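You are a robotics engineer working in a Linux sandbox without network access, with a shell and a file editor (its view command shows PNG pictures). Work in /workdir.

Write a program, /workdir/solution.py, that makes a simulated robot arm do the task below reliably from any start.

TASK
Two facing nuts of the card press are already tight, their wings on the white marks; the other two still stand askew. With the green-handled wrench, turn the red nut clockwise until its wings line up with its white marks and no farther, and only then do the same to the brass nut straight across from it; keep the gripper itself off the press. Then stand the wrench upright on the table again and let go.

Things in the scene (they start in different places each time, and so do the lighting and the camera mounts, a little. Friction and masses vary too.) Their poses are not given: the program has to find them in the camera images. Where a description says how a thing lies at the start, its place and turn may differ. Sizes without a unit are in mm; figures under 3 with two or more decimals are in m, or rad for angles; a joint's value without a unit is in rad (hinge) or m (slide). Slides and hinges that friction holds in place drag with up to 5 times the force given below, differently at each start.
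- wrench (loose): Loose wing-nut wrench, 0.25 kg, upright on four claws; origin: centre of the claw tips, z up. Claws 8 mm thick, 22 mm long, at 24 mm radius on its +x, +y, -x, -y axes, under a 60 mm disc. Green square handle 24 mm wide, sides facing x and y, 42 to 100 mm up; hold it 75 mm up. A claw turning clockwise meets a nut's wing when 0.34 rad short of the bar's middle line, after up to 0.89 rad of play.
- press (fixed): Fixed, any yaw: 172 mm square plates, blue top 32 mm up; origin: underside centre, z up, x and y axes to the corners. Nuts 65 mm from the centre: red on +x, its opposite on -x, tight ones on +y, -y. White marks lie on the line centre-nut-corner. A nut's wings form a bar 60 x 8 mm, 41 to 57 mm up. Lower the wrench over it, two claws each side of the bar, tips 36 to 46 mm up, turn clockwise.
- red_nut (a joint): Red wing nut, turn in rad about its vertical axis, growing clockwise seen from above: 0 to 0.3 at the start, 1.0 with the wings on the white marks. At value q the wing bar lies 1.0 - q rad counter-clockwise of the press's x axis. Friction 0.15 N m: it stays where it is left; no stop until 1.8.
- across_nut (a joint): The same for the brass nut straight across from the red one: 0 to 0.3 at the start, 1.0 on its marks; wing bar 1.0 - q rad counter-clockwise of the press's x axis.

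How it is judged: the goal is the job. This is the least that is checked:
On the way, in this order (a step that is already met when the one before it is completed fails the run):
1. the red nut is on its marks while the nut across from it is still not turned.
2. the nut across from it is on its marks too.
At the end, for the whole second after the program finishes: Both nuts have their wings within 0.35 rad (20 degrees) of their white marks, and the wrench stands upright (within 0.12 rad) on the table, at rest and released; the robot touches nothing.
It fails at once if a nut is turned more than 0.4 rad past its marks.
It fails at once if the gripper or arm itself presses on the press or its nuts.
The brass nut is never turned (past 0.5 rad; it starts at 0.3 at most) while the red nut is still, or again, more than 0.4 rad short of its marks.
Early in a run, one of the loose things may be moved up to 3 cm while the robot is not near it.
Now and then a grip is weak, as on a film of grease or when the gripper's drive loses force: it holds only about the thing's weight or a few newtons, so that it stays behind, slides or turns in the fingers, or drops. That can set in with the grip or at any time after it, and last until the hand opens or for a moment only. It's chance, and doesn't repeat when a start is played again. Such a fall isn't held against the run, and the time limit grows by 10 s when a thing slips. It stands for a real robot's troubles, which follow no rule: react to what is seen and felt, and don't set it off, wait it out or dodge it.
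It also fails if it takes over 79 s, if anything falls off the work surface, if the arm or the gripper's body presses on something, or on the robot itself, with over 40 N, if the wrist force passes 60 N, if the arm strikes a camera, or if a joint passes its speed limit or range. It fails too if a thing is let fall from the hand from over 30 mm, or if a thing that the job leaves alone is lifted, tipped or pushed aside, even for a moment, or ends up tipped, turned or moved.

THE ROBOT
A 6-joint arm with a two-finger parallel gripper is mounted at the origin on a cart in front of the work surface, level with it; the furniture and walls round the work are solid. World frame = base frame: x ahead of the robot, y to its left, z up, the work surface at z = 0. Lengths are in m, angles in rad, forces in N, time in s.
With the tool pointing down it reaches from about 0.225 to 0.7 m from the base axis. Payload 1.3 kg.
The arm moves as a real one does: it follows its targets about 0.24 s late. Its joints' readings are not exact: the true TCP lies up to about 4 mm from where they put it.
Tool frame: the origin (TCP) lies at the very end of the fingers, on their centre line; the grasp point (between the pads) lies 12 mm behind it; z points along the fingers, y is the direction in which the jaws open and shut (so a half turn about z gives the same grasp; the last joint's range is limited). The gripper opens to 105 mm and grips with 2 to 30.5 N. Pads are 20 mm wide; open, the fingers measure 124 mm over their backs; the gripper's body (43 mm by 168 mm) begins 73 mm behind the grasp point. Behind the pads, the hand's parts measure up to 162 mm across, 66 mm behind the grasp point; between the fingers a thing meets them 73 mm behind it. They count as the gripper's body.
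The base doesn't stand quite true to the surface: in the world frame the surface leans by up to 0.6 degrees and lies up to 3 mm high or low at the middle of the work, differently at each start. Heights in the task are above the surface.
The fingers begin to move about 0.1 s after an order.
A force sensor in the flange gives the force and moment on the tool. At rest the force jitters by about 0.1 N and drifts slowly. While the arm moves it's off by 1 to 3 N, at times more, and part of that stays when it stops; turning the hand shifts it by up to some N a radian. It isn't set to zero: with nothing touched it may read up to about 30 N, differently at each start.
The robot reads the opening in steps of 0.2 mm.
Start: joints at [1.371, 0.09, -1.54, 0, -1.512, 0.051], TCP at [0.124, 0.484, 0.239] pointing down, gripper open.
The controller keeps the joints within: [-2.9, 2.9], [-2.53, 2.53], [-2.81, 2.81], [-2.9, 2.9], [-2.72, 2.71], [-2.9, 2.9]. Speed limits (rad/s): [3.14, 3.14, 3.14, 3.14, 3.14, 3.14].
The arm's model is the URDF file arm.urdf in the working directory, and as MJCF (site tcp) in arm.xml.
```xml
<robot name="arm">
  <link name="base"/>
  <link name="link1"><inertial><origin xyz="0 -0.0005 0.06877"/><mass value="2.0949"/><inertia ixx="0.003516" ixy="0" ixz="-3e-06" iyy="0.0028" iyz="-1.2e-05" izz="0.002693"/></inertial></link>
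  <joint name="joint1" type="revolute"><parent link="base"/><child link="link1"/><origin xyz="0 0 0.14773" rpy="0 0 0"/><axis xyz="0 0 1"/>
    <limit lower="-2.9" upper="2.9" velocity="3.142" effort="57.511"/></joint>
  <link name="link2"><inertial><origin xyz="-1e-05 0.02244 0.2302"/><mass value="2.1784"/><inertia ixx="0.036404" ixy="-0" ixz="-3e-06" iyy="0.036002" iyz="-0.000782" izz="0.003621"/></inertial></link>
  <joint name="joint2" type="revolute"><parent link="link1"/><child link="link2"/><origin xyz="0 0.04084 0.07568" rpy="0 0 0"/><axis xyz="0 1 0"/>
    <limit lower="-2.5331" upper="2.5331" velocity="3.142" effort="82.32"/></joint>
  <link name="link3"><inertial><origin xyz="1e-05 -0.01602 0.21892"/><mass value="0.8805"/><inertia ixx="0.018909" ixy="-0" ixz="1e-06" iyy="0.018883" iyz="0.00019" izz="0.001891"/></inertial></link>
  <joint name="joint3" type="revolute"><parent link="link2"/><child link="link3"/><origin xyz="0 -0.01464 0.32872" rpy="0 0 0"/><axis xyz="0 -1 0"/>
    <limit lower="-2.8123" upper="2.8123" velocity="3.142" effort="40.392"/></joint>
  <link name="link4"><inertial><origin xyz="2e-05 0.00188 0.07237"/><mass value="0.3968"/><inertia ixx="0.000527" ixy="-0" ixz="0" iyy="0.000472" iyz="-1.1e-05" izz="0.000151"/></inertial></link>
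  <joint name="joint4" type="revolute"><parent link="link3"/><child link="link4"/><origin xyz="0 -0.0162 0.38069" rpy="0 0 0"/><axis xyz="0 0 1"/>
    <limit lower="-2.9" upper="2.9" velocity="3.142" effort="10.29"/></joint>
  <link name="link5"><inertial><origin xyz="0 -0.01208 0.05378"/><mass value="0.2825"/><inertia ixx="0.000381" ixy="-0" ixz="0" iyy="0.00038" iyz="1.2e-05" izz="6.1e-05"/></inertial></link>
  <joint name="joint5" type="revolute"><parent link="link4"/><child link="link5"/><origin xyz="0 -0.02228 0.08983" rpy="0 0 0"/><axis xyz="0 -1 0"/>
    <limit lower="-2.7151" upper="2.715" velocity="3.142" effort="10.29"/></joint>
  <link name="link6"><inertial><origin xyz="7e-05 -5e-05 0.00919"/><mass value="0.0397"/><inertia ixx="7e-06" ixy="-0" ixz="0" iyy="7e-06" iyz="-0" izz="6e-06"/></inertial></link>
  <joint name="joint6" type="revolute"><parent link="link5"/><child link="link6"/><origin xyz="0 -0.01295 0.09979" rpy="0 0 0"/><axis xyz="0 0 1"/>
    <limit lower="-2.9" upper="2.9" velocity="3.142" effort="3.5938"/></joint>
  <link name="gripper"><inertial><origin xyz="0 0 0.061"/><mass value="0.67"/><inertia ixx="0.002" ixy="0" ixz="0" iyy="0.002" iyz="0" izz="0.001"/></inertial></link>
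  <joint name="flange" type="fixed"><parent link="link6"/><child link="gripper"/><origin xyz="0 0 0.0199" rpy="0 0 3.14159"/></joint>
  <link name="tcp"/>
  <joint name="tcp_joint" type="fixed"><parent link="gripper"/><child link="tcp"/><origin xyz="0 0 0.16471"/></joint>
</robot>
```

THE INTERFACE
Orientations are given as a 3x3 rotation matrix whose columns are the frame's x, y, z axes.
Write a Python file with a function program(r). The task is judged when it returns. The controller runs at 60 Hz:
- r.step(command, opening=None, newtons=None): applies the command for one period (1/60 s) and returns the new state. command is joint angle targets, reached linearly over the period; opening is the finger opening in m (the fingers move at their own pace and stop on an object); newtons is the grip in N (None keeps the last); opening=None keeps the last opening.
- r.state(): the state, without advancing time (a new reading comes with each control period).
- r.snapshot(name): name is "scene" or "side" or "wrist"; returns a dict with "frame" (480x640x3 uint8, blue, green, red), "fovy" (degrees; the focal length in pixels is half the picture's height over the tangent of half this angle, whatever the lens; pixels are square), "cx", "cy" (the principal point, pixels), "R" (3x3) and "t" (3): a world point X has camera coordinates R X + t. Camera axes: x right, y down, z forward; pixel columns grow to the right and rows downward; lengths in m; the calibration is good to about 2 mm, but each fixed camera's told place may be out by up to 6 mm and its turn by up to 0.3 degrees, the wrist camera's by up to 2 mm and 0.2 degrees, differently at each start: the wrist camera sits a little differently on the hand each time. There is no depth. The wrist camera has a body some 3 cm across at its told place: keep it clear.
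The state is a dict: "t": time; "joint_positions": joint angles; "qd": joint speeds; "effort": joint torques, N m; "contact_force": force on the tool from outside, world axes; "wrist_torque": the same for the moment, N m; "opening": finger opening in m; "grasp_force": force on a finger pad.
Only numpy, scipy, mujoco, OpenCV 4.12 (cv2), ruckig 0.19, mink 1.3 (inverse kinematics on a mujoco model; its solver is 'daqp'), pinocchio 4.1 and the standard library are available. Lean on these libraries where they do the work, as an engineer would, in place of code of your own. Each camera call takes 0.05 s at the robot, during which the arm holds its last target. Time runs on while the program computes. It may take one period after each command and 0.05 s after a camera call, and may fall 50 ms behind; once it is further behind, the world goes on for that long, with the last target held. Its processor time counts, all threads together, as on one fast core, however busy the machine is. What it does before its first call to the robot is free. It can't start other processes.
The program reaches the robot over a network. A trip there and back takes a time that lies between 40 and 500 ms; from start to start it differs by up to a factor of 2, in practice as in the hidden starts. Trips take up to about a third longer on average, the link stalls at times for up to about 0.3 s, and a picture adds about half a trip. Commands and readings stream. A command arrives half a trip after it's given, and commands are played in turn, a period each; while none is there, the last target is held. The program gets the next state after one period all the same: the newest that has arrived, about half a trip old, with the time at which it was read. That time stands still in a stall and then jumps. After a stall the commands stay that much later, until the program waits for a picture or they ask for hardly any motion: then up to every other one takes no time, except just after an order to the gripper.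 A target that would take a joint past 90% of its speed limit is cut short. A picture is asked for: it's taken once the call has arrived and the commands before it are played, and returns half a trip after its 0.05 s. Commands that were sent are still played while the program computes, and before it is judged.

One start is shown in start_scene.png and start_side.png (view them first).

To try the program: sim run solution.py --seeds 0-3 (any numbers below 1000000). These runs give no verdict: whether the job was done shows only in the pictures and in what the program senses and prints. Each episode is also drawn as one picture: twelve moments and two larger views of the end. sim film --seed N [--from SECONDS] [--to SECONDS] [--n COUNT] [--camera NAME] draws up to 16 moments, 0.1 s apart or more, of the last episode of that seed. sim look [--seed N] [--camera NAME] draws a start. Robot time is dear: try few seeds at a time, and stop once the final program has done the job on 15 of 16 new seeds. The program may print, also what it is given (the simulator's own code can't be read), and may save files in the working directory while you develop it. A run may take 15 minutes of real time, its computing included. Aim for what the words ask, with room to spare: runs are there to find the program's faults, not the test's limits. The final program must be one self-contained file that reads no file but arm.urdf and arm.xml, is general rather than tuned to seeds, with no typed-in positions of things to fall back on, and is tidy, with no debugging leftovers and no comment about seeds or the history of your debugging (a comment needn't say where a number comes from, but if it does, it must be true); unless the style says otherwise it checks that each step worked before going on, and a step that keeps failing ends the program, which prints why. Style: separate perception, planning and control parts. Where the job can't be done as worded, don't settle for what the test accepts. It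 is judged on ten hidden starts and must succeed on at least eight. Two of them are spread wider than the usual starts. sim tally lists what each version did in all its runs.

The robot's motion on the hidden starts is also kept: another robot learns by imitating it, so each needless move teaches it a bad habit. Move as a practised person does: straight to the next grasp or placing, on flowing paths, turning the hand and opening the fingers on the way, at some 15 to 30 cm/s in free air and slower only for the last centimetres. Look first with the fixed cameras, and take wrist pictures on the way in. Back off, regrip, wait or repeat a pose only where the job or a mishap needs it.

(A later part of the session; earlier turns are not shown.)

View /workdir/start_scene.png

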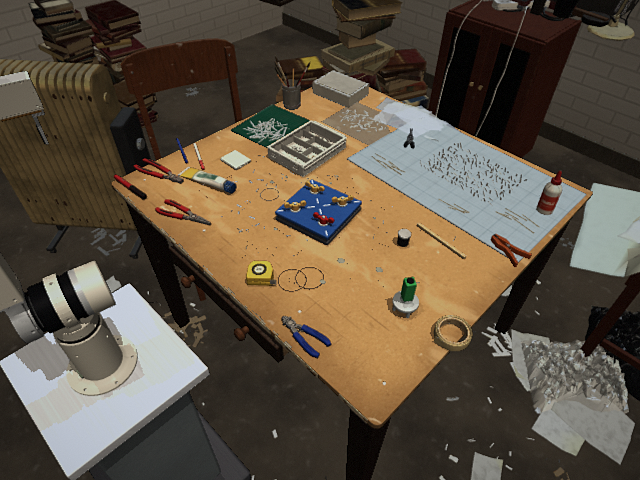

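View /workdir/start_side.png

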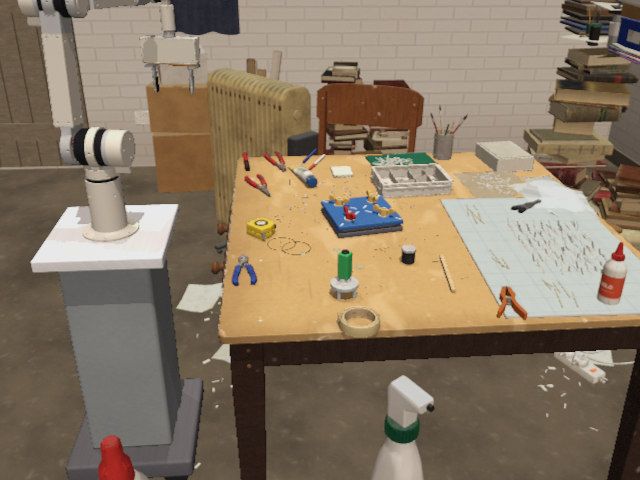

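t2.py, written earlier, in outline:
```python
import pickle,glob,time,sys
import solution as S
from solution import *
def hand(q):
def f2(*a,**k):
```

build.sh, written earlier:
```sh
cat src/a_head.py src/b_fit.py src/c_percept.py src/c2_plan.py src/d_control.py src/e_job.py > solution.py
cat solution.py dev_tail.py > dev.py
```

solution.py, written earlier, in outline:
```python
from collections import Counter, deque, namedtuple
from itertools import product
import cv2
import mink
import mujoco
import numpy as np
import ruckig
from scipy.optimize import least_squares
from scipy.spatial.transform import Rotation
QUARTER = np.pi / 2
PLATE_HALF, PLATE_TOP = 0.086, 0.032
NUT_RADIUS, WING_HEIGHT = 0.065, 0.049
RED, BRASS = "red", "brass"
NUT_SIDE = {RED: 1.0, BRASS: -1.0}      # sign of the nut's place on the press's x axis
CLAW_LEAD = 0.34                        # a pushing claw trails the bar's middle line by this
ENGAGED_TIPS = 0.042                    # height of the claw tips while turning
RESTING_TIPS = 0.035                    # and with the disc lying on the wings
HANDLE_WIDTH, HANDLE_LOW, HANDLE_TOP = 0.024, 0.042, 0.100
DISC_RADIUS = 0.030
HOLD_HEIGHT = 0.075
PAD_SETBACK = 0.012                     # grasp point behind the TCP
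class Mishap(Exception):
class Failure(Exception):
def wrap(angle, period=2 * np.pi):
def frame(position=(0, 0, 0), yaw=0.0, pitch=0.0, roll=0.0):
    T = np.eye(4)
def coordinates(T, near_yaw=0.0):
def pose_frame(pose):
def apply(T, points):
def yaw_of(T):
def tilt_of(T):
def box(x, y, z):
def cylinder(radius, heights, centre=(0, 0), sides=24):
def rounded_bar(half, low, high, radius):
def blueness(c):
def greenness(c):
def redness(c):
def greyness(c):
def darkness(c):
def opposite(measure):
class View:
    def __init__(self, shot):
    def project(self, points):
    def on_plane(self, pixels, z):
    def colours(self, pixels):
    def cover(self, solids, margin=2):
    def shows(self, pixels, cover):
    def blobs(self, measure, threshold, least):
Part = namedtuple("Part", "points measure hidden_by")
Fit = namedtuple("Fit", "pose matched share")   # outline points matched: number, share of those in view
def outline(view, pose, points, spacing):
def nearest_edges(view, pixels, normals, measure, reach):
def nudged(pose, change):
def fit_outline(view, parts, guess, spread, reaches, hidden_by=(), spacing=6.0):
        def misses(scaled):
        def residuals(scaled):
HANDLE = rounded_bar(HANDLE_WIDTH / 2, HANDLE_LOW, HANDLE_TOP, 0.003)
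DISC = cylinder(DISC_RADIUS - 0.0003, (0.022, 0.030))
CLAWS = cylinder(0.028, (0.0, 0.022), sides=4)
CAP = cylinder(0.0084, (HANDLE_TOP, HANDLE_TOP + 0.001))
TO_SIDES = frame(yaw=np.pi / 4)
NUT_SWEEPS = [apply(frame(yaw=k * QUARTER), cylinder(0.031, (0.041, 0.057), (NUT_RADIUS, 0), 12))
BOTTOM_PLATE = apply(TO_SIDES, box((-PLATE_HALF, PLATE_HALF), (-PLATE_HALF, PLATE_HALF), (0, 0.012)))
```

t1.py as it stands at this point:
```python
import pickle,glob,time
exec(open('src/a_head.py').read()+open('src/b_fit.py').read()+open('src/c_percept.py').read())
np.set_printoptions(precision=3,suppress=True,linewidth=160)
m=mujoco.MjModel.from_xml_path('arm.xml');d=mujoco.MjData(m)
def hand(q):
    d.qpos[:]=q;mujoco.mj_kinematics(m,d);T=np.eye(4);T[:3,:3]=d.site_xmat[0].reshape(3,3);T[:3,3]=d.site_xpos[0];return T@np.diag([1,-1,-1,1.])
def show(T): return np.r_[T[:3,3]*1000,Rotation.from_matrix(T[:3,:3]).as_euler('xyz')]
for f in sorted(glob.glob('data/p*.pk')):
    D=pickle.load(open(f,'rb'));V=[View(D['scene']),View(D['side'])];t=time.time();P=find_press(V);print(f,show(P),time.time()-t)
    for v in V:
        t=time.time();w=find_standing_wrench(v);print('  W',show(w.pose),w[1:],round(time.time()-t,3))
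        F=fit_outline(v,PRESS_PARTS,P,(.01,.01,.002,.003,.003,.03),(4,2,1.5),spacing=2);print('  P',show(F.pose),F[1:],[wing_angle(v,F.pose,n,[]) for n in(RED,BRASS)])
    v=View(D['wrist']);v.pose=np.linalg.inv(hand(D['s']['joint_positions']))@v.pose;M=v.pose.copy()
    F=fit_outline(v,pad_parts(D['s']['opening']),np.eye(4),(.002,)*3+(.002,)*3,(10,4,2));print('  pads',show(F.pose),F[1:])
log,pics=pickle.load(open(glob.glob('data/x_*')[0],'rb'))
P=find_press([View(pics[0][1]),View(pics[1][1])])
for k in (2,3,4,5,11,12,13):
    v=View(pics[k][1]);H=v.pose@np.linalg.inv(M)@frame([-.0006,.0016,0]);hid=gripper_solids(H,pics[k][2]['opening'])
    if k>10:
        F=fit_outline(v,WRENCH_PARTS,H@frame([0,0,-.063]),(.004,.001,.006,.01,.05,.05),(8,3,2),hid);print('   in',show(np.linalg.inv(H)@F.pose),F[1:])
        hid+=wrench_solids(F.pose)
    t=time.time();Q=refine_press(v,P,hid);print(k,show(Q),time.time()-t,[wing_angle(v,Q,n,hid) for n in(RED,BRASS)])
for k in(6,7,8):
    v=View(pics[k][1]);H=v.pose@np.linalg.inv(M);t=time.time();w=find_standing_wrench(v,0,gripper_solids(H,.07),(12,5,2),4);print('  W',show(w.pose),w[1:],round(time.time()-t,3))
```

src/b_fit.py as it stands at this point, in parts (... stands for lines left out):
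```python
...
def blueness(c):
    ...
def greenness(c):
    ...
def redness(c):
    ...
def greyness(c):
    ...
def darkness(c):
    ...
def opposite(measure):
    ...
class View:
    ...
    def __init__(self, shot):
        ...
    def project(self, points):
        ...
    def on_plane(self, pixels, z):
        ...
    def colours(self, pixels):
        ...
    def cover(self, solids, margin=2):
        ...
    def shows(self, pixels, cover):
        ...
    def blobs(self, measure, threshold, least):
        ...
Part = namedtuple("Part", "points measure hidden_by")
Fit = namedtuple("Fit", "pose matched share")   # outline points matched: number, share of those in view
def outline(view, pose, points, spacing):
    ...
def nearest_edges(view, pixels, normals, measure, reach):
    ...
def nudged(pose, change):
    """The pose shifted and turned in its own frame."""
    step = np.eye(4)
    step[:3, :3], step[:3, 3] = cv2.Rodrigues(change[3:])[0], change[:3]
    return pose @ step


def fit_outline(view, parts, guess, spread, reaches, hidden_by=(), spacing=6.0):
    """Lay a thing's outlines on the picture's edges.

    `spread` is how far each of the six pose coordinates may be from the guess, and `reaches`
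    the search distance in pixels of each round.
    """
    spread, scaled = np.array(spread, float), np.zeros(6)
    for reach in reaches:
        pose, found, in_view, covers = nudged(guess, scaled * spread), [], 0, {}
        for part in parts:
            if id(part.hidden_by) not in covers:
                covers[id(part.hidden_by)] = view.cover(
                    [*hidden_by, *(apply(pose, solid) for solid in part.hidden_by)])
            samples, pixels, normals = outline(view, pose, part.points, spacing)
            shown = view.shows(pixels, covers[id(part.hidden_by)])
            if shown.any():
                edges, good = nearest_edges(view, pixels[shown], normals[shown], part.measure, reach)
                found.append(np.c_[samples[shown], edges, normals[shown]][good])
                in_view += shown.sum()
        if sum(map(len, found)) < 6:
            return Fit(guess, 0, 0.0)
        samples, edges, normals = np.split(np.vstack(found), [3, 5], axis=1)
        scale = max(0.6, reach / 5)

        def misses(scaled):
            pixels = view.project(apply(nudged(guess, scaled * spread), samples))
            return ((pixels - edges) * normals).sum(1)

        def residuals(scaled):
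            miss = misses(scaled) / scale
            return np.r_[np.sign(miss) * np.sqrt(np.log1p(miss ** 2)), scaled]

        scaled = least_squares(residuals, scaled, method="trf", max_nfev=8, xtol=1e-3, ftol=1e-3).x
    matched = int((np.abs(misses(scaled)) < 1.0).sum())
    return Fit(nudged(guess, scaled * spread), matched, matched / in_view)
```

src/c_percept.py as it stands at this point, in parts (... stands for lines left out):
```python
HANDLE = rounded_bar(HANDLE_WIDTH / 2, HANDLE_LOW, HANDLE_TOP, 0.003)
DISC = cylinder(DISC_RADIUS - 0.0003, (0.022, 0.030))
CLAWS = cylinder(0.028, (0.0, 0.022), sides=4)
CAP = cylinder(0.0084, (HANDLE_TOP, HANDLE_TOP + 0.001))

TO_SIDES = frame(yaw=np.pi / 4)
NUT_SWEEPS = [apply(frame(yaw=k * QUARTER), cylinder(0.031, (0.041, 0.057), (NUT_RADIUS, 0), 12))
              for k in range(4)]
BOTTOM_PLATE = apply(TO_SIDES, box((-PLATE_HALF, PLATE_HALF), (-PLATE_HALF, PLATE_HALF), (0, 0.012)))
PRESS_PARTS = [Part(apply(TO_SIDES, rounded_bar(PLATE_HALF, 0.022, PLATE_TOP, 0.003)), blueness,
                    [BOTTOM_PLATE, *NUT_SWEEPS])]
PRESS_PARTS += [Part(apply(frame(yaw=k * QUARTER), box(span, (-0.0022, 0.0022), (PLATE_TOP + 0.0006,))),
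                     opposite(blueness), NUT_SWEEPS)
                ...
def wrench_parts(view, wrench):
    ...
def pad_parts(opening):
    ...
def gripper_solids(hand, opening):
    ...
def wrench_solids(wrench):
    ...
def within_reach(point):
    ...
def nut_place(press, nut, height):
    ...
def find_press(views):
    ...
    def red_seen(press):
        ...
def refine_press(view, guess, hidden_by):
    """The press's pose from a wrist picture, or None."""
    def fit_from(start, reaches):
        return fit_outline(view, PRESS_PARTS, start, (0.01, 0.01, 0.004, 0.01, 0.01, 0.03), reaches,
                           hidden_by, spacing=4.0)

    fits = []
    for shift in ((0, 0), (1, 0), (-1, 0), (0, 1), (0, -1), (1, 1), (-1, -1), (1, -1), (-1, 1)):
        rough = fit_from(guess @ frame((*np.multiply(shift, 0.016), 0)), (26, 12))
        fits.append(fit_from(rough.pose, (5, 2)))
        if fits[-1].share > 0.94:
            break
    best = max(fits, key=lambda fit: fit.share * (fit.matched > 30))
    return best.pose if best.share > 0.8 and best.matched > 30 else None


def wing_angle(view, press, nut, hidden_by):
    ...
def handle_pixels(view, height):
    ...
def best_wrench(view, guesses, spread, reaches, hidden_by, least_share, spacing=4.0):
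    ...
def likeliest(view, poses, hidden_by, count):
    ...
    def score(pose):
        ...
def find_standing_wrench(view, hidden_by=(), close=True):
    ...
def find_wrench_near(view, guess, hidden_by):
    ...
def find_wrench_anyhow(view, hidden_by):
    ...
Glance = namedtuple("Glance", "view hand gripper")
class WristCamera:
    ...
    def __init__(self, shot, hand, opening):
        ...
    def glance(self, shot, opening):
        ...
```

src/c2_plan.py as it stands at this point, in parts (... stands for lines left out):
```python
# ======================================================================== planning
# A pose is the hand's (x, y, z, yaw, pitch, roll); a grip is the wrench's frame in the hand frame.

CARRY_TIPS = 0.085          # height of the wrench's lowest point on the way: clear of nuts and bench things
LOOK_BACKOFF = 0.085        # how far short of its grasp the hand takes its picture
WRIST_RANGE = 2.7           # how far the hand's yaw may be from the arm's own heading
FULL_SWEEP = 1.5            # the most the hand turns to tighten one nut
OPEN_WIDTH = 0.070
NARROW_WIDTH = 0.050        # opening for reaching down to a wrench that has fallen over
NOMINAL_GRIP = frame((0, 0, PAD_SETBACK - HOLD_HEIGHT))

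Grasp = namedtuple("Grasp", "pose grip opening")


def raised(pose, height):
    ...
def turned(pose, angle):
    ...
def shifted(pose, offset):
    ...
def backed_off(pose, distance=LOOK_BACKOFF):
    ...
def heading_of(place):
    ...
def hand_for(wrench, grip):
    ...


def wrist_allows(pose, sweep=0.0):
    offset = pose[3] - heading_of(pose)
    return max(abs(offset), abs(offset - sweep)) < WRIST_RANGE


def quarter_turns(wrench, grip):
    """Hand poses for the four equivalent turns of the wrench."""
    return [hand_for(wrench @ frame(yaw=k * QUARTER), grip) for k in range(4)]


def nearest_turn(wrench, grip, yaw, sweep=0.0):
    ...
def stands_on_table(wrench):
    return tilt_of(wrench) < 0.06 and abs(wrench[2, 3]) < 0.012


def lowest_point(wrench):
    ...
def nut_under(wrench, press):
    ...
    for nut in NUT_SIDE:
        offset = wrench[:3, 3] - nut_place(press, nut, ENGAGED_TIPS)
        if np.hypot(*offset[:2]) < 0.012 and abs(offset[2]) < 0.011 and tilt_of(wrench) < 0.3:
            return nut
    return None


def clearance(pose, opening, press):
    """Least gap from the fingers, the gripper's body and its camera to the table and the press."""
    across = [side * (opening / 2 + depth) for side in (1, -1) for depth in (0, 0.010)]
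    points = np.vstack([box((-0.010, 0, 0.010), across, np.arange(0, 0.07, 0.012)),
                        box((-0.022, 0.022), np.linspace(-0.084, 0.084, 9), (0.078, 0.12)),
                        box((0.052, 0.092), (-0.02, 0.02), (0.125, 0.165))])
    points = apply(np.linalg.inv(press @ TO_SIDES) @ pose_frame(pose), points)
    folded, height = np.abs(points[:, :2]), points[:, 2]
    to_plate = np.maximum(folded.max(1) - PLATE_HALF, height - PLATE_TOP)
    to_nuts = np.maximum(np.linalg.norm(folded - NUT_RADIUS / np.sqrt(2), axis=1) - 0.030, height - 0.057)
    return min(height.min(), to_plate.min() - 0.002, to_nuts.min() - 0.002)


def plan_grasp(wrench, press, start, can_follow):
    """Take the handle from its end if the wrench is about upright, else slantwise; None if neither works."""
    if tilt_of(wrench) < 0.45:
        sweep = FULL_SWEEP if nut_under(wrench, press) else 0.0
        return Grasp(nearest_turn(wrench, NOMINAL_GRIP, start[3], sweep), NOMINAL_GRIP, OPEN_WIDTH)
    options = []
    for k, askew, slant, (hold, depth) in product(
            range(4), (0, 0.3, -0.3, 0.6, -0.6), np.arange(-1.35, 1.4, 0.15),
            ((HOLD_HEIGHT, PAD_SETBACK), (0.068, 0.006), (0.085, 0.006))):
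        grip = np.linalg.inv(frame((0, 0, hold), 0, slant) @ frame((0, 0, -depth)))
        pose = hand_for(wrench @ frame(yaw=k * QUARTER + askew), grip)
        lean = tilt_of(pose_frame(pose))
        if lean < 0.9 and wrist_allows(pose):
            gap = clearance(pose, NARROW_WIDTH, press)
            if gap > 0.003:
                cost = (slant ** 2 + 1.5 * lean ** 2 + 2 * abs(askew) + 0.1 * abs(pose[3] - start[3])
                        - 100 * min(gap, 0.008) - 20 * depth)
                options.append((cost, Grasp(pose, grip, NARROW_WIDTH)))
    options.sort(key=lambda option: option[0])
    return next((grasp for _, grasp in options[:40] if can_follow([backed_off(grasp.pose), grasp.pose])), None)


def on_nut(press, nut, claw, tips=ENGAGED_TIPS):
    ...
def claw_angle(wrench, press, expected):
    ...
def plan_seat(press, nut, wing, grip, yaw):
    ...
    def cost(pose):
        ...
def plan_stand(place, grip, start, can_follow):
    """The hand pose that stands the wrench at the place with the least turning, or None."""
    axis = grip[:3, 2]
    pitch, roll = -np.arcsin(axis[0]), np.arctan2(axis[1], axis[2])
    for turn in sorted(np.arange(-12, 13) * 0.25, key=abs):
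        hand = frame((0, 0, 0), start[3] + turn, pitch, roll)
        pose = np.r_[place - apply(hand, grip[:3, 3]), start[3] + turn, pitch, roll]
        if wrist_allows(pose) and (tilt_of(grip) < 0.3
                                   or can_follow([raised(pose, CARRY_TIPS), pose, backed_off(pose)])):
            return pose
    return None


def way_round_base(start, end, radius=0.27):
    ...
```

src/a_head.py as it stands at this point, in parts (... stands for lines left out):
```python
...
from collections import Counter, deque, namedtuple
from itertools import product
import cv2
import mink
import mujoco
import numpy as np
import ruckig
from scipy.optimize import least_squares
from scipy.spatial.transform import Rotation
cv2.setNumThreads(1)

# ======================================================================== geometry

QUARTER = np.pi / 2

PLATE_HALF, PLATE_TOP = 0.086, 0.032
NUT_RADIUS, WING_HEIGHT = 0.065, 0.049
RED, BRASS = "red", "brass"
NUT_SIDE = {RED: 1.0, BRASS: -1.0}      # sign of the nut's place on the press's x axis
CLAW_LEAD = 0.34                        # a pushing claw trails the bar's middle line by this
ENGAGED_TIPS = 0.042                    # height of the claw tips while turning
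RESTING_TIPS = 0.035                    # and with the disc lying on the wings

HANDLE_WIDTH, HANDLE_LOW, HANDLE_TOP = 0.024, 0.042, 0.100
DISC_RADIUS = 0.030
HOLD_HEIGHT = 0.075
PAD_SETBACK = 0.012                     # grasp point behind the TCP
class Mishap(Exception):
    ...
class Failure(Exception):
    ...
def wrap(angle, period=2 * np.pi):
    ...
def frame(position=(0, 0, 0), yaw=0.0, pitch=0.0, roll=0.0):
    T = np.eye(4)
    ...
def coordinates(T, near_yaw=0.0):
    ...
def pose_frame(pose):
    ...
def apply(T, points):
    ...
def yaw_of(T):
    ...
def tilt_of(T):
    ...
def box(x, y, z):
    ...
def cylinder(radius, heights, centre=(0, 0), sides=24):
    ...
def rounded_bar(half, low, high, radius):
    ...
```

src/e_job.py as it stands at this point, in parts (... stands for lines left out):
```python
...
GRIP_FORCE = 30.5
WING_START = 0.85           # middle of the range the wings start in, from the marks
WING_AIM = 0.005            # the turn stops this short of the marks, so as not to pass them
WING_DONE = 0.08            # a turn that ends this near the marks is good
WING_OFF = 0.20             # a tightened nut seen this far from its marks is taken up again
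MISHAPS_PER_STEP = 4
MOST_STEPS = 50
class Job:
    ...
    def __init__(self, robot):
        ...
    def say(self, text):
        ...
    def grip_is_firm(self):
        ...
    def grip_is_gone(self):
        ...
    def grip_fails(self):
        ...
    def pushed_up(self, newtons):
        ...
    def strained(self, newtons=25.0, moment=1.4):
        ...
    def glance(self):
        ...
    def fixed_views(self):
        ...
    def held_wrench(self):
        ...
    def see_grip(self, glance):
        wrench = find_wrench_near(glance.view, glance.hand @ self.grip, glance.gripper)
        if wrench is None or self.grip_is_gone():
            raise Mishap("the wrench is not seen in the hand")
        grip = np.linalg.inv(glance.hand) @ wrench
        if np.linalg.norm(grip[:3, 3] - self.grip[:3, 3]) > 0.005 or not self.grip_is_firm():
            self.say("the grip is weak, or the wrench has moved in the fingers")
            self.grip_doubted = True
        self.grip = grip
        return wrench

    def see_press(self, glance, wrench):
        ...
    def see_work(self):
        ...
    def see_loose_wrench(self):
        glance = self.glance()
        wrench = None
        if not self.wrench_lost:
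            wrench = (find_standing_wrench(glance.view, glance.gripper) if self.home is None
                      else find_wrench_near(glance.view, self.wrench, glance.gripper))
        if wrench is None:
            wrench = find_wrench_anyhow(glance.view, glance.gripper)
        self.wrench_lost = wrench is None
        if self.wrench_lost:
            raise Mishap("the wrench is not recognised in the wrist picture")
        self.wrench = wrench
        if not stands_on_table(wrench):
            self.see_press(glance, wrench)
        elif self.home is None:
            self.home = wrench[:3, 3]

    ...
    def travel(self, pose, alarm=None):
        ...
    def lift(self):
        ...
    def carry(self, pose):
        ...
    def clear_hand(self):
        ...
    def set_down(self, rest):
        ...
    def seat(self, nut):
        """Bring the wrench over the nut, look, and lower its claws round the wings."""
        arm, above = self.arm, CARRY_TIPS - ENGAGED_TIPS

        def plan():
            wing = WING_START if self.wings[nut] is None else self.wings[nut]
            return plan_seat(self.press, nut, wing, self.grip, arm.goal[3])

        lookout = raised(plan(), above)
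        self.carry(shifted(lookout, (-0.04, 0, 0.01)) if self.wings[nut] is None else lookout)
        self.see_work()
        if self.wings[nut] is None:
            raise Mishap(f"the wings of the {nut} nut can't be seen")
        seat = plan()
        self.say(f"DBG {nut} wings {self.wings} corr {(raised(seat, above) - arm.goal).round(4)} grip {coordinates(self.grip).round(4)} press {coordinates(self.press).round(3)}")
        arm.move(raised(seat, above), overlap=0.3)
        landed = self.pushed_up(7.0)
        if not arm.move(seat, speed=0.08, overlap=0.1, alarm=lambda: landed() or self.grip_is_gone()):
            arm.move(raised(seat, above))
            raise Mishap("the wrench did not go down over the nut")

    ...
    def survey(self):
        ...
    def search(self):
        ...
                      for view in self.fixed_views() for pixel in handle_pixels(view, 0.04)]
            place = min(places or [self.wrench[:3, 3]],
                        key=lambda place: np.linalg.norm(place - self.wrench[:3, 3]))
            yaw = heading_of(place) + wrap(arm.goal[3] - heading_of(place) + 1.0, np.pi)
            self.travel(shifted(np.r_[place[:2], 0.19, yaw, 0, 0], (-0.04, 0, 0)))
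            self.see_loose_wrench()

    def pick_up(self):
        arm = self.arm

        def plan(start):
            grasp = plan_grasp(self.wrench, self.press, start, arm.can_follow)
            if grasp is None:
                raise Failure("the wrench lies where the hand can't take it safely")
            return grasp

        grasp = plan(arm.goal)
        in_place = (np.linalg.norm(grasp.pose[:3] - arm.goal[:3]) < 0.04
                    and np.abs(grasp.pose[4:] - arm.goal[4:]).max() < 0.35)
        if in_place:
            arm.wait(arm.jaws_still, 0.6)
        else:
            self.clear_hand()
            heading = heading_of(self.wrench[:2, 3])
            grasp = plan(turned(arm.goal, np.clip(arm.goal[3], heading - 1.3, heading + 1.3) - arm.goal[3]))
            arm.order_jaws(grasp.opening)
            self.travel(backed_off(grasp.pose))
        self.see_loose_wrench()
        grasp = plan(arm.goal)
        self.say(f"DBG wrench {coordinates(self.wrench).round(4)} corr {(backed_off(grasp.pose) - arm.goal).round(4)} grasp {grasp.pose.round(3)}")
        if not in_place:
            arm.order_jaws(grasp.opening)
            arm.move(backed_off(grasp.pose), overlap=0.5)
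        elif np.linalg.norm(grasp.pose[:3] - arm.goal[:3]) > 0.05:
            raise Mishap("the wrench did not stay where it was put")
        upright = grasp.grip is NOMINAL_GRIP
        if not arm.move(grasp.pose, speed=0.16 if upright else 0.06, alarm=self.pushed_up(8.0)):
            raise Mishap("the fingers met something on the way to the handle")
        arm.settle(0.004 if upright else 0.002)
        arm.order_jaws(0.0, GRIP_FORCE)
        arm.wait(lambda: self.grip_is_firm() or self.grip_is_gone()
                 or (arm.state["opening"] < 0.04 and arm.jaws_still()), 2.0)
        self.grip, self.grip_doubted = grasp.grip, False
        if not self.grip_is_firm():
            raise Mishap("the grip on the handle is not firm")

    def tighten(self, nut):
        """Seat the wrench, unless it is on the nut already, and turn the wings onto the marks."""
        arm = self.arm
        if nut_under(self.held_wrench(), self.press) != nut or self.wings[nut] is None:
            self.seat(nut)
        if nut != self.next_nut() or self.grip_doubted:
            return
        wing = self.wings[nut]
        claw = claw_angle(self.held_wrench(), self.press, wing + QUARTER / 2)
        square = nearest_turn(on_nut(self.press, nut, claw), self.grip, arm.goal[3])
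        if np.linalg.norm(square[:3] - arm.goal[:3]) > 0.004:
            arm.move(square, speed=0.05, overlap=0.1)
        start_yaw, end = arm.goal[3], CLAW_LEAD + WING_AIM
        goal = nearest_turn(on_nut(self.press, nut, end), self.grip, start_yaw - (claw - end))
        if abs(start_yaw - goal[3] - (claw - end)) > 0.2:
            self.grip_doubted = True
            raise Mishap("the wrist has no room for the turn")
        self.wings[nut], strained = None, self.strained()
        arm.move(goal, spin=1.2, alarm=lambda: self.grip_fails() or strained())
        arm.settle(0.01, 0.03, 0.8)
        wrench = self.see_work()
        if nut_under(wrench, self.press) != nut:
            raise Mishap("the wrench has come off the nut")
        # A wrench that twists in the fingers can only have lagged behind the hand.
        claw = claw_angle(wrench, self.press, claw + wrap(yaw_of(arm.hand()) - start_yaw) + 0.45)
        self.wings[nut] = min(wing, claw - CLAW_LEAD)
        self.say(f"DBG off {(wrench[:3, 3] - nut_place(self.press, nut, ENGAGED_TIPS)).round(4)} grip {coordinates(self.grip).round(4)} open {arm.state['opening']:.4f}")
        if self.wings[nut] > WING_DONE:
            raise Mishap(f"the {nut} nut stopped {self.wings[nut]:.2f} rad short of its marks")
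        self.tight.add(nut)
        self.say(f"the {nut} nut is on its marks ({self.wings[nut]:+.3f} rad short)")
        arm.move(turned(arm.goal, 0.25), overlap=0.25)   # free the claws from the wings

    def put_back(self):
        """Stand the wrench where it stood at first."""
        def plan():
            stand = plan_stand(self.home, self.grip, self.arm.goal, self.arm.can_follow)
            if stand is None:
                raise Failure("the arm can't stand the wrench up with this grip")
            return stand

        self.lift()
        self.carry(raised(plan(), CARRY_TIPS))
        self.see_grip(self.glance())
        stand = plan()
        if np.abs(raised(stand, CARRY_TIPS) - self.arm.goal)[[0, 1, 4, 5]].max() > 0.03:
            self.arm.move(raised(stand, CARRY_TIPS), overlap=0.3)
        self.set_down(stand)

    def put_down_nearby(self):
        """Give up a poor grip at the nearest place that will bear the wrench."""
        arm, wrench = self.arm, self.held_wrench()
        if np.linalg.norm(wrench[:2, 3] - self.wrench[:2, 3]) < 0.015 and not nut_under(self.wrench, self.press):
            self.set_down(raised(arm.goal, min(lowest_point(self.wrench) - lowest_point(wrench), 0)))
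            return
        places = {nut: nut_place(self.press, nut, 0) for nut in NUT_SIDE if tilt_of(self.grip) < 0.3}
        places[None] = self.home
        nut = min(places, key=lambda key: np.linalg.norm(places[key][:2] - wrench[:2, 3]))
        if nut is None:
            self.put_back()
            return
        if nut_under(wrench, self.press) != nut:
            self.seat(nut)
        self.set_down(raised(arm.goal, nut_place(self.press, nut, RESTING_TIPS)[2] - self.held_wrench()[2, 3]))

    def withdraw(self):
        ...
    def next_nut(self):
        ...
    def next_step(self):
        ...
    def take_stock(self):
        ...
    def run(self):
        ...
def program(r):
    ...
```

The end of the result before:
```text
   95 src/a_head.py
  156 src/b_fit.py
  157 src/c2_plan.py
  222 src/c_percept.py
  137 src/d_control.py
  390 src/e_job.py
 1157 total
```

```bash
cd /workdir; cat > t3.py <<'E'
from t2 import *
def resid(v,parts,T,hid,im,S=2):
    for p in parts:
        s,px,n=outline(v,T,p.points,6);ok=v.shows(px,v.cover([*hid,*[apply(T,h) for h in p.hidden_by]]))
        if not ok.any():continue
        E,g=nearest_edges(v,px[ok],n[ok],p.measure,4)
        for u,e in zip(px[ok],E): cv2.line(im,tuple(np.round((u+.5)*S-.5).astype(int)),tuple(np.round((u+(e-u)*8+.5)*S-.5).astype(int)),(255,0,255),2)
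log,pics=pickle.load(open(sys.argv[1],'rb'));ims=[]
cam=WristCamera(pics[0][1],hand(pics[0][2]['joint_positions']),pics[0][2]['opening']);P=find_press([View(p[1]) for p in pics[1:3]])
for k in map(int,sys.argv[2:]):
    g=cam.glance(pics[k][1],.024);W=find_wrench_near(g.view,g.hand@NOMINAL_GRIP,g.gripper);hid=g.gripper+wrench_solids(W);Q=refine_press(g.view,P,hid);print(sh(),pics[k][2]['qd'])
    if Q is not None:P=Q
    im=cv2.resize(pics[k][1]['frame'],None,fx=2,fy=2);resid(g.view,PRESS_PARTS,P,hid,im);ims.append(im)
cv2.imwrite('pics/a.png',np.hstack(ims))
E
python t3.py data/r_215087_1587.pk 4 6
```

View /workdir/pics/a.png

```text
[(0.82, 86), (0.95, 118), (0.26, 46), (0.98, 162)] [ 0.098  0.092  0.09   0.006 -0.019  0.158]
[(0.91, 113), (0.95, 188), (0.93, 185), (0.95, 188), (0.93, 185), (0.95, 188), (0.93, 186), (0.95, 189), (0.93, 186), (0.93, 183), (0.93, 185), (0.88, 173), (0.93, 185), (0.34, 69), (0.38, 75), (0.09, 19), (0.13, 28), (0.14, 19), (0.19, 27)] [-0.023  0.186  0.267  0.009 -0.087 -0.452]
```

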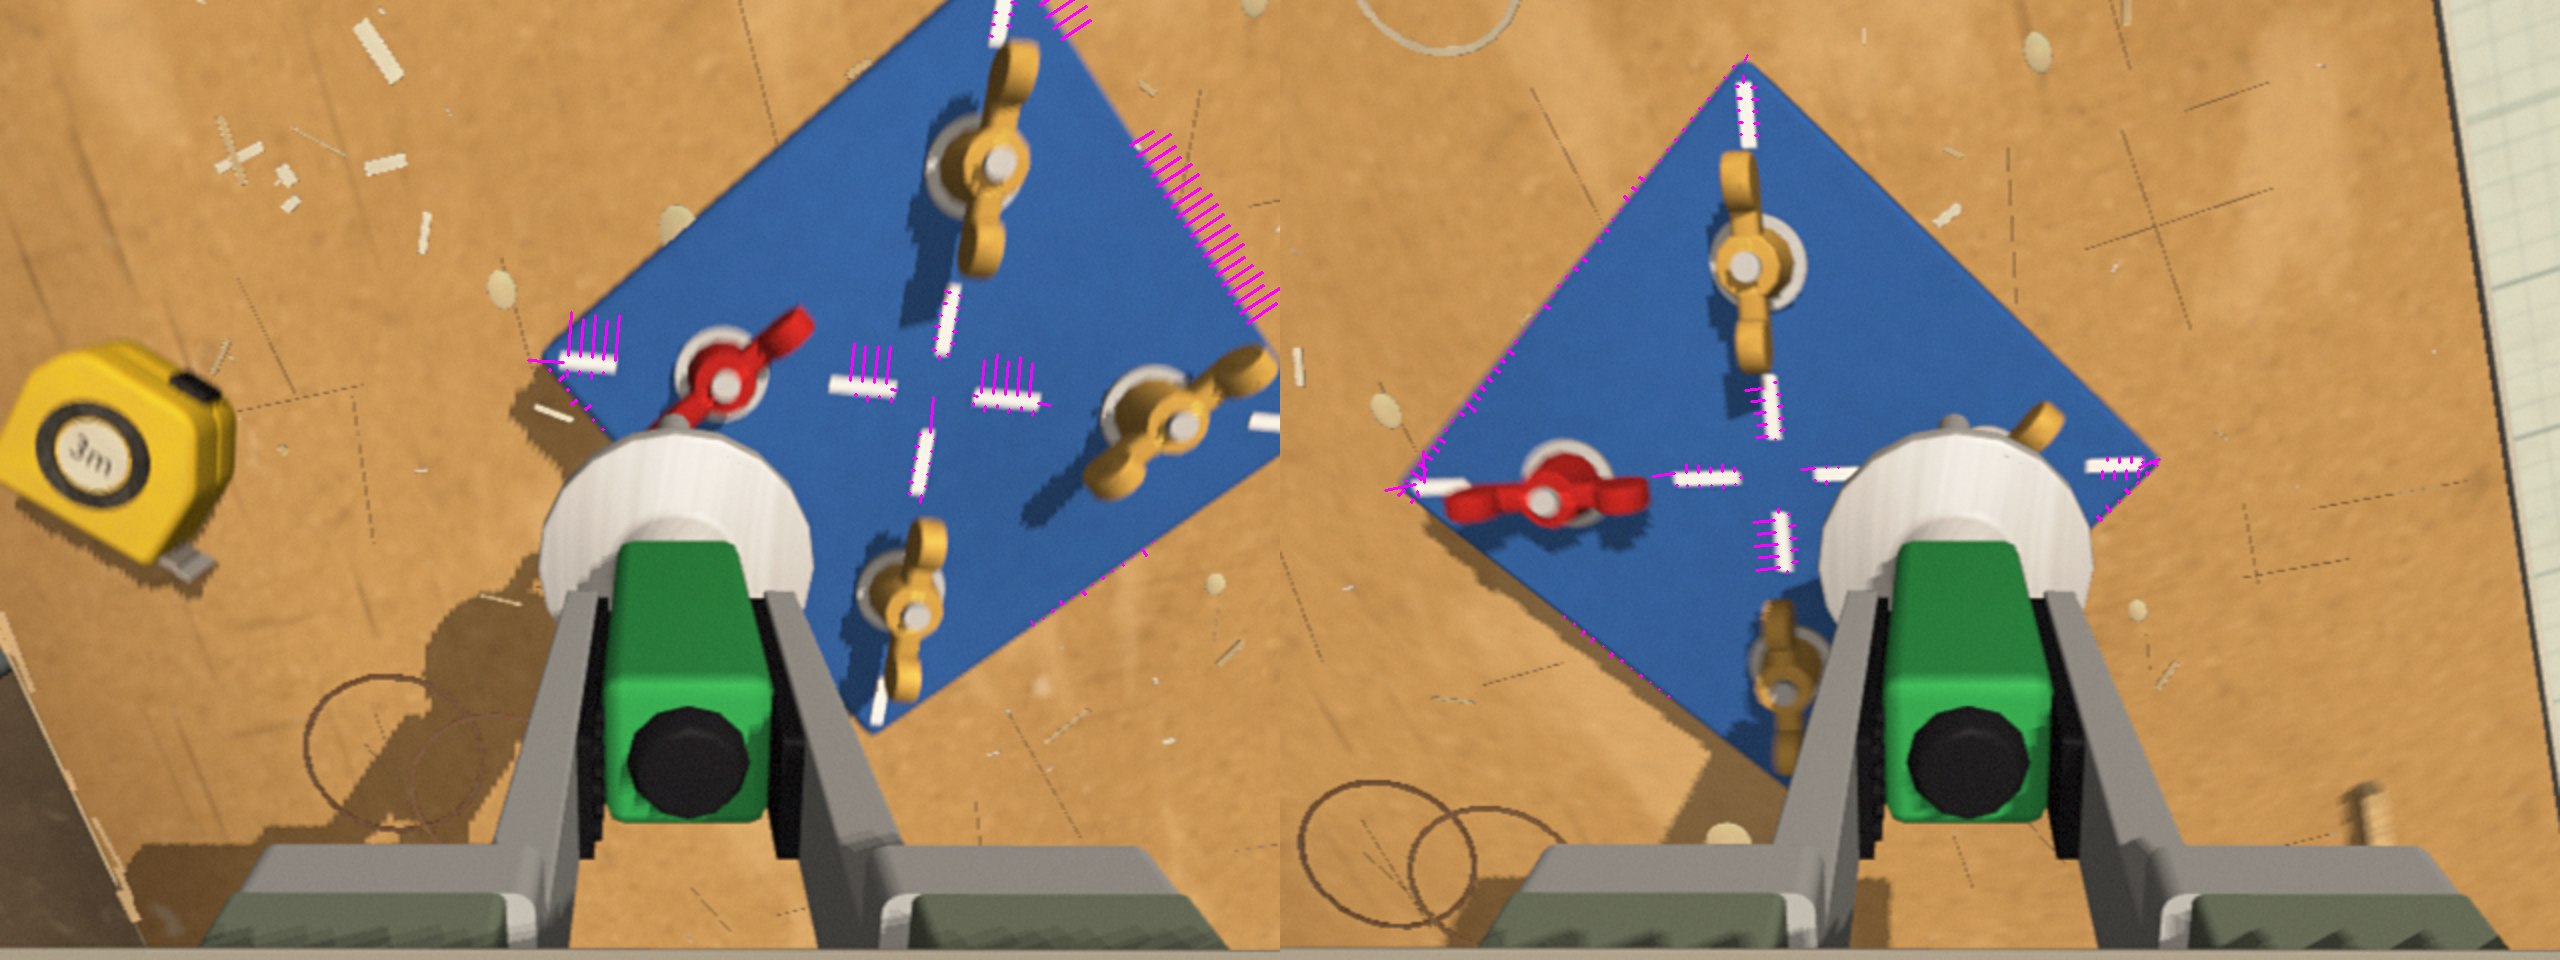

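```bash
cd /workdir; cat > ed.py <<'E'
def edit(p,*pairs):
    s=open(p).read()
    for a,b in pairs:
        if isinstance(a,tuple):
            i=s.index(a[0]);j=s.index(a[1],i);s=s[:i]+b+s[j:]
        else:
            assert s.count(a)==1,(s.count(a),a);s=s.replace(a,b)
    open(p,'w').write(s)
E
python - <<'E'
from ed import edit
edit('src/b_fit.py',("hidden_by=(), spacing=6.0):","hidden_by=(), spacing=6.0, tolerance=1.0):"),
("(np.abs(misses(scaled)) < 1.0)","(np.abs(misses(scaled)) < tolerance)"),
('''    `spread` is how far each of the six pose coordinates may be from the guess, and `reaches`
    the search distance in pixels of each round.''','''    `spread` is how far each of the six pose coordinates may be from the guess, `reaches` the
    search distance of each round, and `tolerance` the miss that counts as a match (in pixels).'''))
edit('src/c_percept.py',("                           hidden_by, spacing=4.0)\n\n    fits = []","                           hidden_by, spacing=4.0, tolerance=1.6)   # room for motion blur\n\n    fits = []"),
("fits[-1].share > 0.94","fits[-1].share > 0.9"),("best.share > 0.8 and","best.share > 0.75 and"))
edit('src/c2_plan.py',
("OPEN_WIDTH = 0.070\n","MOST_PITCH = 1.3            # the most the hand leans over to stand the wrench up\nWIDE_OPEN = 0.105           # clears the handle even if the wrench is shifted after it was seen\nOPEN_WIDTH = 0.070\n"),
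("abs(wrench[2, 3]) < 0.012","abs(wrench[2, 3]) < 0.015"),
(("def clearance","def plan_grasp"),'''def clearance(pose, opening, press, wings):
    """Least gap from the closing fingers, the gripper's body and its camera to the table and the press."""
    across = np.outer((1, -1), np.linspace(HANDLE_WIDTH / 2, opening / 2 + 0.010, 5)).ravel()
    points = np.vstack([box(np.linspace(-0.010, 0.010, 5), across, (0, 0.006, 0.012, 0.024, 0.045)),
                        box((-0.022, 0.022), np.linspace(-0.084, 0.084, 9), (0.078, 0.12)),
                        box((0.052, 0.092), (-0.02, 0.02), (0.125, 0.165))])
    points = apply(np.linalg.inv(press) @ pose_frame(pose), points)
    flat, height = points[:, :2], points[:, 2]
    gaps = [np.maximum(np.abs(flat).sum(1) / np.sqrt(2) - PLATE_HALF, height - PLATE_TOP)]
    nuts = [((NUT_SIDE[nut], 0), angle) for nut, angle in wings.items()] + [((0, 1), QUARTER), ((0, -1), QUARTER)]
    for side, angle in nuts:
        offset = flat - NUT_RADIUS * np.array(side)
        if angle is None:
            aside = np.linalg.norm(offset, axis=1) - 0.030
        else:
            along, athwart = np.abs(offset @ frame(yaw=angle)[:2, :2]).T
            aside = np.minimum(np.maximum(along - 0.030, athwart - 0.005), np.hypot(along, athwart) - 0.014)
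        gaps.append(np.maximum(aside, height - NUT_TOP))
    return min(height.min(), np.min(gaps) - 0.001)


'''),
("def plan_grasp(wrench, press, start, can_follow):","def plan_grasp(wrench, press, wings, start, can_follow):"),
("        return Grasp(nearest_turn(wrench, NOMINAL_GRIP, start[3], sweep), NOMINAL_GRIP, OPEN_WIDTH)","        return Grasp(nearest_turn(wrench, NOMINAL_GRIP, start[3], sweep), NOMINAL_GRIP, WIDE_OPEN)"),
("np.arange(-1.35, 1.4, 0.15)","np.arange(-1.5, 1.51, 0.15)"),
("((HOLD_HEIGHT, PAD_SETBACK), (0.068, 0.006), (0.085, 0.006))","((HOLD_HEIGHT, PAD_SETBACK), (0.062, 0.010), (0.062, 0.005), (0.075, 0.005), (0.088, 0.005))"),
("clearance(pose, NARROW_WIDTH, press)","clearance(pose, NARROW_WIDTH, press, wings)"),
('''    return next((grasp for _, grasp in options[:40] if can_follow([backed_off(grasp.pose), grasp.pose])), None)''',
'''    return next((grasp for _, grasp in options
                 if wrist_in_reach(backed_off(grasp.pose)) and can_follow([backed_off(grasp.pose), grasp.pose])), None)'''),
("def quarter_turns",'''def wrist_in_reach(pose):
    """A quick test that the wrist joint lies within the arm's length of the shoulder."""
    return np.linalg.norm(backed_off(pose, 0.284)[:3] - (0, 0, 0.223)) < 0.79


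def quarter_turns'''),
('''    """The hand pose that stands the wrench at the place with the least turning, or None."""
    axis = grip[:3, 2]
    pitch, roll = -np.arcsin(axis[0]), np.arctan2(axis[1], axis[2])
''','''    """The hand pose that stands the wrench at the place with the least turning, or None.

    A wrench held nearly crosswise is set down with a slight lean, from which it rights itself.
    """
    axis = grip[:3, 2]
    pitch = np.clip(-np.arctan2(axis[0], axis[2]), -MOST_PITCH, MOST_PITCH)
    roll = np.arcsin(axis[1])
'''),
('''        pose = np.r_[place - apply(hand, grip[:3, 3]), start[3] + turn, pitch, roll]
''','''        tips = apply(hand, grip[:3, 3])
        pose = np.r_[place - (*tips[:2], lowest_point(hand @ grip)), start[3] + turn, pitch, roll]
'''))
edit('src/a_head.py',("NUT_RADIUS, WING_HEIGHT = 0.065, 0.049","NUT_RADIUS, WING_HEIGHT, NUT_TOP = 0.065, 0.049, 0.057"))
edit('src/c_percept.py',("(0.041, 0.057)","(0.041, NUT_TOP)"))
edit('src/e_job.py',
('''        if np.linalg.norm(grip[:3, 3] - self.grip[:3, 3]) > 0.005 or not self.grip_is_firm():
''','''        moved = np.linalg.norm(grip[:3, 3] - self.grip[:3, 3]) > 0.005
        if (moved or not self.grip_is_firm()) and not self.grip_doubted:
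'''),
('''        if not self.wrench_lost:
            wrench = (find_standing_wrench(glance.view, glance.gripper) if self.home is None
                      else find_wrench_near(glance.view, self.wrench, glance.gripper))
''','''        if stands_on_table(self.wrench):
            wrench = find_standing_wrench(glance.view, glance.gripper)
        elif not self.wrench_lost:
            wrench = find_wrench_near(glance.view, self.wrench, glance.gripper)
'''),
('''        elif self.home is None:
            self.home = wrench[:3, 3]
''',''),
('''        self.see_work()
        if self.wings[nut] is None:
''','''        arm.settle(0.016, 0.09, 0.3)
        self.see_work()
        if tilt_of(self.grip) > 0.3:
            raise Mishap("the wrench hangs askew in the fingers")
        if self.wings[nut] is None:
'''),
(("    def pick_up","    def tighten"),'''    def pick_up(self):
        """Look from above the handle, go down round it, look again, and close the fingers."""
        arm = self.arm

        def plan(yaw):
            grasp = plan_grasp(self.wrench, self.press, self.wings, yaw, arm.can_follow)
            if grasp is None:
                raise Failure("the wrench lies where the hand can't take it safely")
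            return grasp

        def round_handle(grasp):
            miss = grasp.pose - arm.goal
            return np.linalg.norm(miss[:3]) < 0.04 and np.abs(miss[4:]).max() < 0.35

        def reach(grasp):
            speed = 0.16 if grasp.grip is NOMINAL_GRIP else 0.06
            if not arm.move(grasp.pose, speed=speed, alarm=self.pushed_up(8.0)):
                raise Mishap("the fingers met something on the way to the handle")

        if round_handle(plan(arm.goal[3])):
            arm.wait(arm.jaws_still, 0.6)
        else:
            self.clear_hand()
            heading = heading_of(self.wrench[:2, 3])
            grasp = plan(np.clip(arm.goal[3], heading - 1.3, heading + 1.3))
            arm.order_jaws(grasp.opening)
            self.travel(backed_off(grasp.pose))
            self.see_loose_wrench()
            grasp = plan(arm.goal[3])
            self.say(f"DBG wrench {coordinates(self.wrench).round(4)} corr {(backed_off(grasp.pose) - arm.goal).round(4)} grasp {grasp.pose.round(3)}")
            arm.order_jaws(grasp.opening)
            arm.move(backed_off(grasp.pose), overlap=0.5)
            reach(grasp)
        self.see_loose_wrench()
        if self.next_nut() is None and stands_on_table(self.wrench):
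            return
        grasp = plan(arm.goal[3])
        if not round_handle(grasp):
            raise Mishap("the handle is not between the fingers")
        miss = grasp.pose - arm.goal
        self.say(f"DBG second look {miss.round(4)}")
        if np.linalg.norm(miss[:3]) > 0.003 or np.abs(miss[3:]).max() > 0.05:
            reach(grasp)
        arm.settle(0.006 if grasp.grip is NOMINAL_GRIP else 0.002)
        arm.order_jaws(0.0, GRIP_FORCE)
        arm.wait(lambda: self.grip_is_firm() or self.grip_is_gone()
                 or (arm.state["opening"] < 0.04 and arm.jaws_still()), 2.0)
        self.grip, self.grip_doubted = grasp.grip, False
        if self.home is None:
            self.home = self.wrench[:3, 3]
        if not self.grip_is_firm():
            raise Mishap("the grip on the handle is not firm")

'''),
('''        self.set_down(stand)
''','''        self.set_down(stand)
        self.wrench = frame(self.home, yaw_of(self.wrench))
'''),
('''        if np.linalg.norm(wrench[:2, 3] - self.wrench[:2, 3]) < 0.015 and not nut_under(self.wrench, self.press):
''','''        over_its_place = (np.linalg.norm(wrench[:2, 3] - self.wrench[:2, 3]) < 0.015
                          and abs(tilt_of(wrench) - tilt_of(self.wrench)) < 0.2)
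        if over_its_place and not nut_under(self.wrench, self.press):
'''))
edit('src/c2_plan.py',("wings, start, can_follow):","wings, yaw, can_follow):"),("NOMINAL_GRIP, start[3], sweep)","NOMINAL_GRIP, yaw, sweep)"),("0.1 * abs(pose[3] - start[3])","0.1 * abs(pose[3] - yaw)"))
E
sh build.sh; cat > t4.py <<'E'
# synthetic lying wrenches: how often do grasp and stand plans exist?
from solution import *
import time
np.set_printoptions(precision=2,suppress=True,linewidth=200,legacy='1.25')
class R:
    def state(s): return {'t':0,'joint_positions':np.array([0,.3,-1.3,0,-1.5,0])}
rng=np.random.default_rng(0);arm=Arm(R());n=0
for i in range(40):
    press=frame((.62,.05,0),rng.uniform(0,6));az=rng.uniform(0,6.3);onp=i%2
    if onp:
        press=frame((.62,.05,0),az);W=frame((0,0,0),az+np.pi+rng.normal()*.1,1.5)@frame(yaw=rng.normal()*.1);W[:3,3]=nut_place(press,BRASS,.069)-W[:3,2]*.08
    else:
        W=frame((rng.uniform(.42,.64),rng.uniform(-.3,-.17),0),az,1.83);W[2,3]=-lowest_point(W)
    arm.goal=np.r_[W[:2,3],.17,rng.uniform(-1.5,1.5),0,0];arm.ik.update(np.array([0,.3,-1.3,0,-1.5,-arm.goal[3]]));arm.solve(arm.ik,arm.goal,30)
    t=time.time();g=plan_grasp(W,press,{RED:0,BRASS:.85},arm.goal[3],arm.can_follow);t1=time.time()-t
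    if g is None: print(i,onp,round(az,1),'NO GRASP',round(t1,2));continue
    a=arm.goal;b=raised(g.pose,.08)
    for p in np.linspace(a,b,20):arm.solve(arm.ik,p,4)
    arm.goal=b;t=time.time();s=plan_stand(np.array([rng.uniform(.42,.64),rng.uniform(-.35,-.17),0]),g.grip,b,arm.can_follow)
    print(i,onp,round(az,1),g.pose,round(tilt_of(g.grip),2),s,round(t1,2),round(time.time()-t,2))
E
python t4.py
```

```text
0 0 1.7 [ 0.42 -0.24  0.02  1.7   0.78  0.  ] 1.05 [ 0.62 -0.24  0.06  1.2  -1.05  0.  ] 0.36 0.03
1 1 3.4 [ 0.69  0.07  0.06  0.14  0.15 -0.06] 1.35 [ 0.62 -0.34  0.09  0.14 -1.3   0.  ] 0.58 0.02
2 0 1.1 [ 0.64 -0.18  0.02 -2.03 -0.78  0.  ] 1.05 [ 0.51 -0.34  0.06 -2.03  1.05  0.  ] 0.41 0.01
3 1 4.2 [0.65 0.11 0.06 1.15 0.3  0.09] 1.2 [ 0.64 -0.17  0.09  1.15 -1.2   0.  ] 0.41 0.01
4 0 4.1 [ 0.54 -0.3   0.02 -2.19  0.78  0.  ] 1.05 [ 0.58 -0.26  0.06 -2.19 -1.05  0.  ] 0.36 0.01
5 1 3.1 [ 0.69  0.04  0.06 -0.08  0.15  0.08] 1.35 [ 0.55 -0.29  0.09 -0.08 -1.3   0.  ] 0.37 0.01
6 0 2.1 [ 0.48 -0.14  0.02 -1.01 -0.78  0.  ] 1.05 [ 0.56 -0.33  0.06 -2.01  1.05  0.  ] 0.35 0.05
7 1 5.0 [ 0.6   0.12  0.06 -1.45 -0.3   0.  ] 1.2 [ 0.5  -0.32  0.09 -1.95  1.2   0.  ] 0.55 0.04
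8 0 5.0 [ 0.49 -0.35  0.02 -1.27  0.63  0.  ] 1.2 [ 0.47 -0.34  0.06 -1.27 -1.2   0.  ] 0.41 0.01
9 1 1.9 [ 0.64 -0.02  0.07  1.94 -0.44 -0.17] 1.05 [ 0.5  -0.34  0.09  1.94  1.05  0.  ] 0.45 0.01
10 0 5.8 [ 0.57 -0.2   0.01 -0.44  0.48  0.  ] 1.35 [ 0.52 -0.25  0.06 -0.94 -1.3   0.  ] 0.33 0.02
11 1 6.0 [ 0.55  0.07  0.06 -0.21 -0.3  -0.01] 1.2 [ 0.53 -0.21  0.09  0.79  1.2   0.  ] 0.33 0.04
12 0 4.6 [ 0.57 -0.24  0.02 -1.66  0.78  0.  ] 1.05 [ 0.58 -0.19  0.06 -1.66 -1.05  0.  ] 0.32 0.01
13 1 0.1 [ 0.55  0.04  0.06  0.24 -0.15  0.04] 1.35 [ 0.45 -0.18  0.09  0.74  1.3   0.  ] 0.32 0.03
14 0 5.2 [ 0.55 -0.32  0.01  2.04 -0.33  0.  ] 1.5 [ 0.63 -0.32  0.06  2.04  1.3   0.  ] 0.36 0.01
15 1 2.8 [ 0.69  0.02  0.06 -0.5   0.15 -0.07] 1.35 [ 0.56 -0.35  0.09 -1.   -1.3   0.  ] 0.35 0.02
16 0 0.1 NO GRASP 0.31
17 1 5.3 [ 0.58  0.11  0.07 -0.86 -0.45 -0.09] 1.05 [ 0.63 -0.24  0.09 -1.86  1.05  0.  ] 0.37 0.04
18 0 1.5 [ 0.62 -0.21  0.02 -1.62 -0.78  0.  ] 1.05 [ 0.48 -0.24  0.06 -1.62  1.05  0.  ] 0.35 0.01
19 1 5.1 [ 0.59  0.12  0.07 -1.27 -0.45 -0.03] 1.05 [ 0.6  -0.23  0.09 -1.77  1.05  0.  ] 0.43 0.03
20 0 2.3 [ 0.5  -0.18  0.02  2.33  0.78  0.  ] 1.05 [ 0.45 -0.27  0.06  1.58 -1.05  0.  ] 0.37 0.02
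21 1 0.3 [ 0.55  0.03  0.06  0.3  -0.15  0.04] 1.35 [ 0.41 -0.29  0.09  0.55  1.3   0.  ] 0.36 0.02
22 0 4.1 [ 0.45 -0.26  0.02  0.97 -0.78  0.  ] 1.05 [ 0.45 -0.2   0.06  0.97  1.05  0.  ] 0.38 0.02
23 1 2.4 [ 0.67  0.    0.06  2.3  -0.3  -0.06] 1.2 [ 0.59 -0.3   0.09  2.05  1.2   0.  ] 0.39 0.01
24 0 5.4 NO GRASP 0.33
25 1 2.0 [ 0.65 -0.01  0.06  2.1  -0.3  -0.  ] 1.2 [ 0.57 -0.18  0.09  2.1   1.2   0.  ] 0.5 0.01
26 0 4.7 [ 0.61 -0.32  0.01 -1.57  0.33  0.  ] 1.5 [ 0.57 -0.24  0.06 -1.57 -1.3   0.  ] 0.38 0.01
27 1 2.5 [ 0.68  0.01  0.06 -0.67  0.3   0.05] 1.2 [ 0.47 -0.26  0.09 -0.92 -1.2   0.  ] 0.4 0.01
28 0 0.6 NO GRASP 0.34
29 1 6.2 [ 0.55  0.06  0.06 -0.26 -0.15  0.06] 1.35 [ 0.56 -0.32  0.09  0.99  1.3   0.  ] 0.34 0.05
30 0 3.8 [ 0.59 -0.32  0.02  0.65 -0.78  0.  ] 1.05 [ 0.58 -0.32  0.06  0.9   1.05  0.  ] 0.41 0.03
31 1 0.4 [ 0.55  0.02  0.07  0.42 -0.44 -0.15] 1.05 [ 0.61 -0.27  0.09  1.17  1.05  0.  ] 0.38 0.04
32 0 4.8 NO GRASP 0.36
33 1 5.5 [ 0.57  0.1   0.07 -0.76 -0.45 -0.11] 1.05 [ 0.57 -0.29  0.09 -1.76  1.05  0.  ] 0.36 0.03
34 0 2.9 [ 0.48 -0.18  0.01 -0.24 -0.48  0.  ] 1.35 [ 0.55 -0.3   0.06 -1.99  1.3   0.  ] 0.36 0.08
35 1 3.1 [ 0.67  0.05  0.06 -0.2  -0.   -0.12] 1.5 [ 0.61 -0.26  0.06  0.3  -1.3   0.  ] 0.35 0.02
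36 0 3.8 [ 0.52 -0.22  0.02 -2.49  0.78  0.  ] 1.05 [ 0.6  -0.29  0.06 -1.99 -1.05  0.  ] 0.35 0.04
37 1 6.3 [ 0.55  0.05  0.06  0.01 -0.29 -0.19] 1.2 [ 0.61 -0.34  0.09  1.01  1.2   0.  ] 0.47 0.04
38 0 5.0 [ 0.61 -0.31  0.01  1.83 -0.33  0.  ] 1.5 [ 0.48 -0.31  0.06  1.83  1.3   0.  ] 0.32 0.01
39 1 3.4 [ 0.69  0.07  0.06  0.16  0.15 -0.03] 1.35 [ 0.59 -0.2   0.09  0.16 -1.3   0.  ] 0.31 0.01
```

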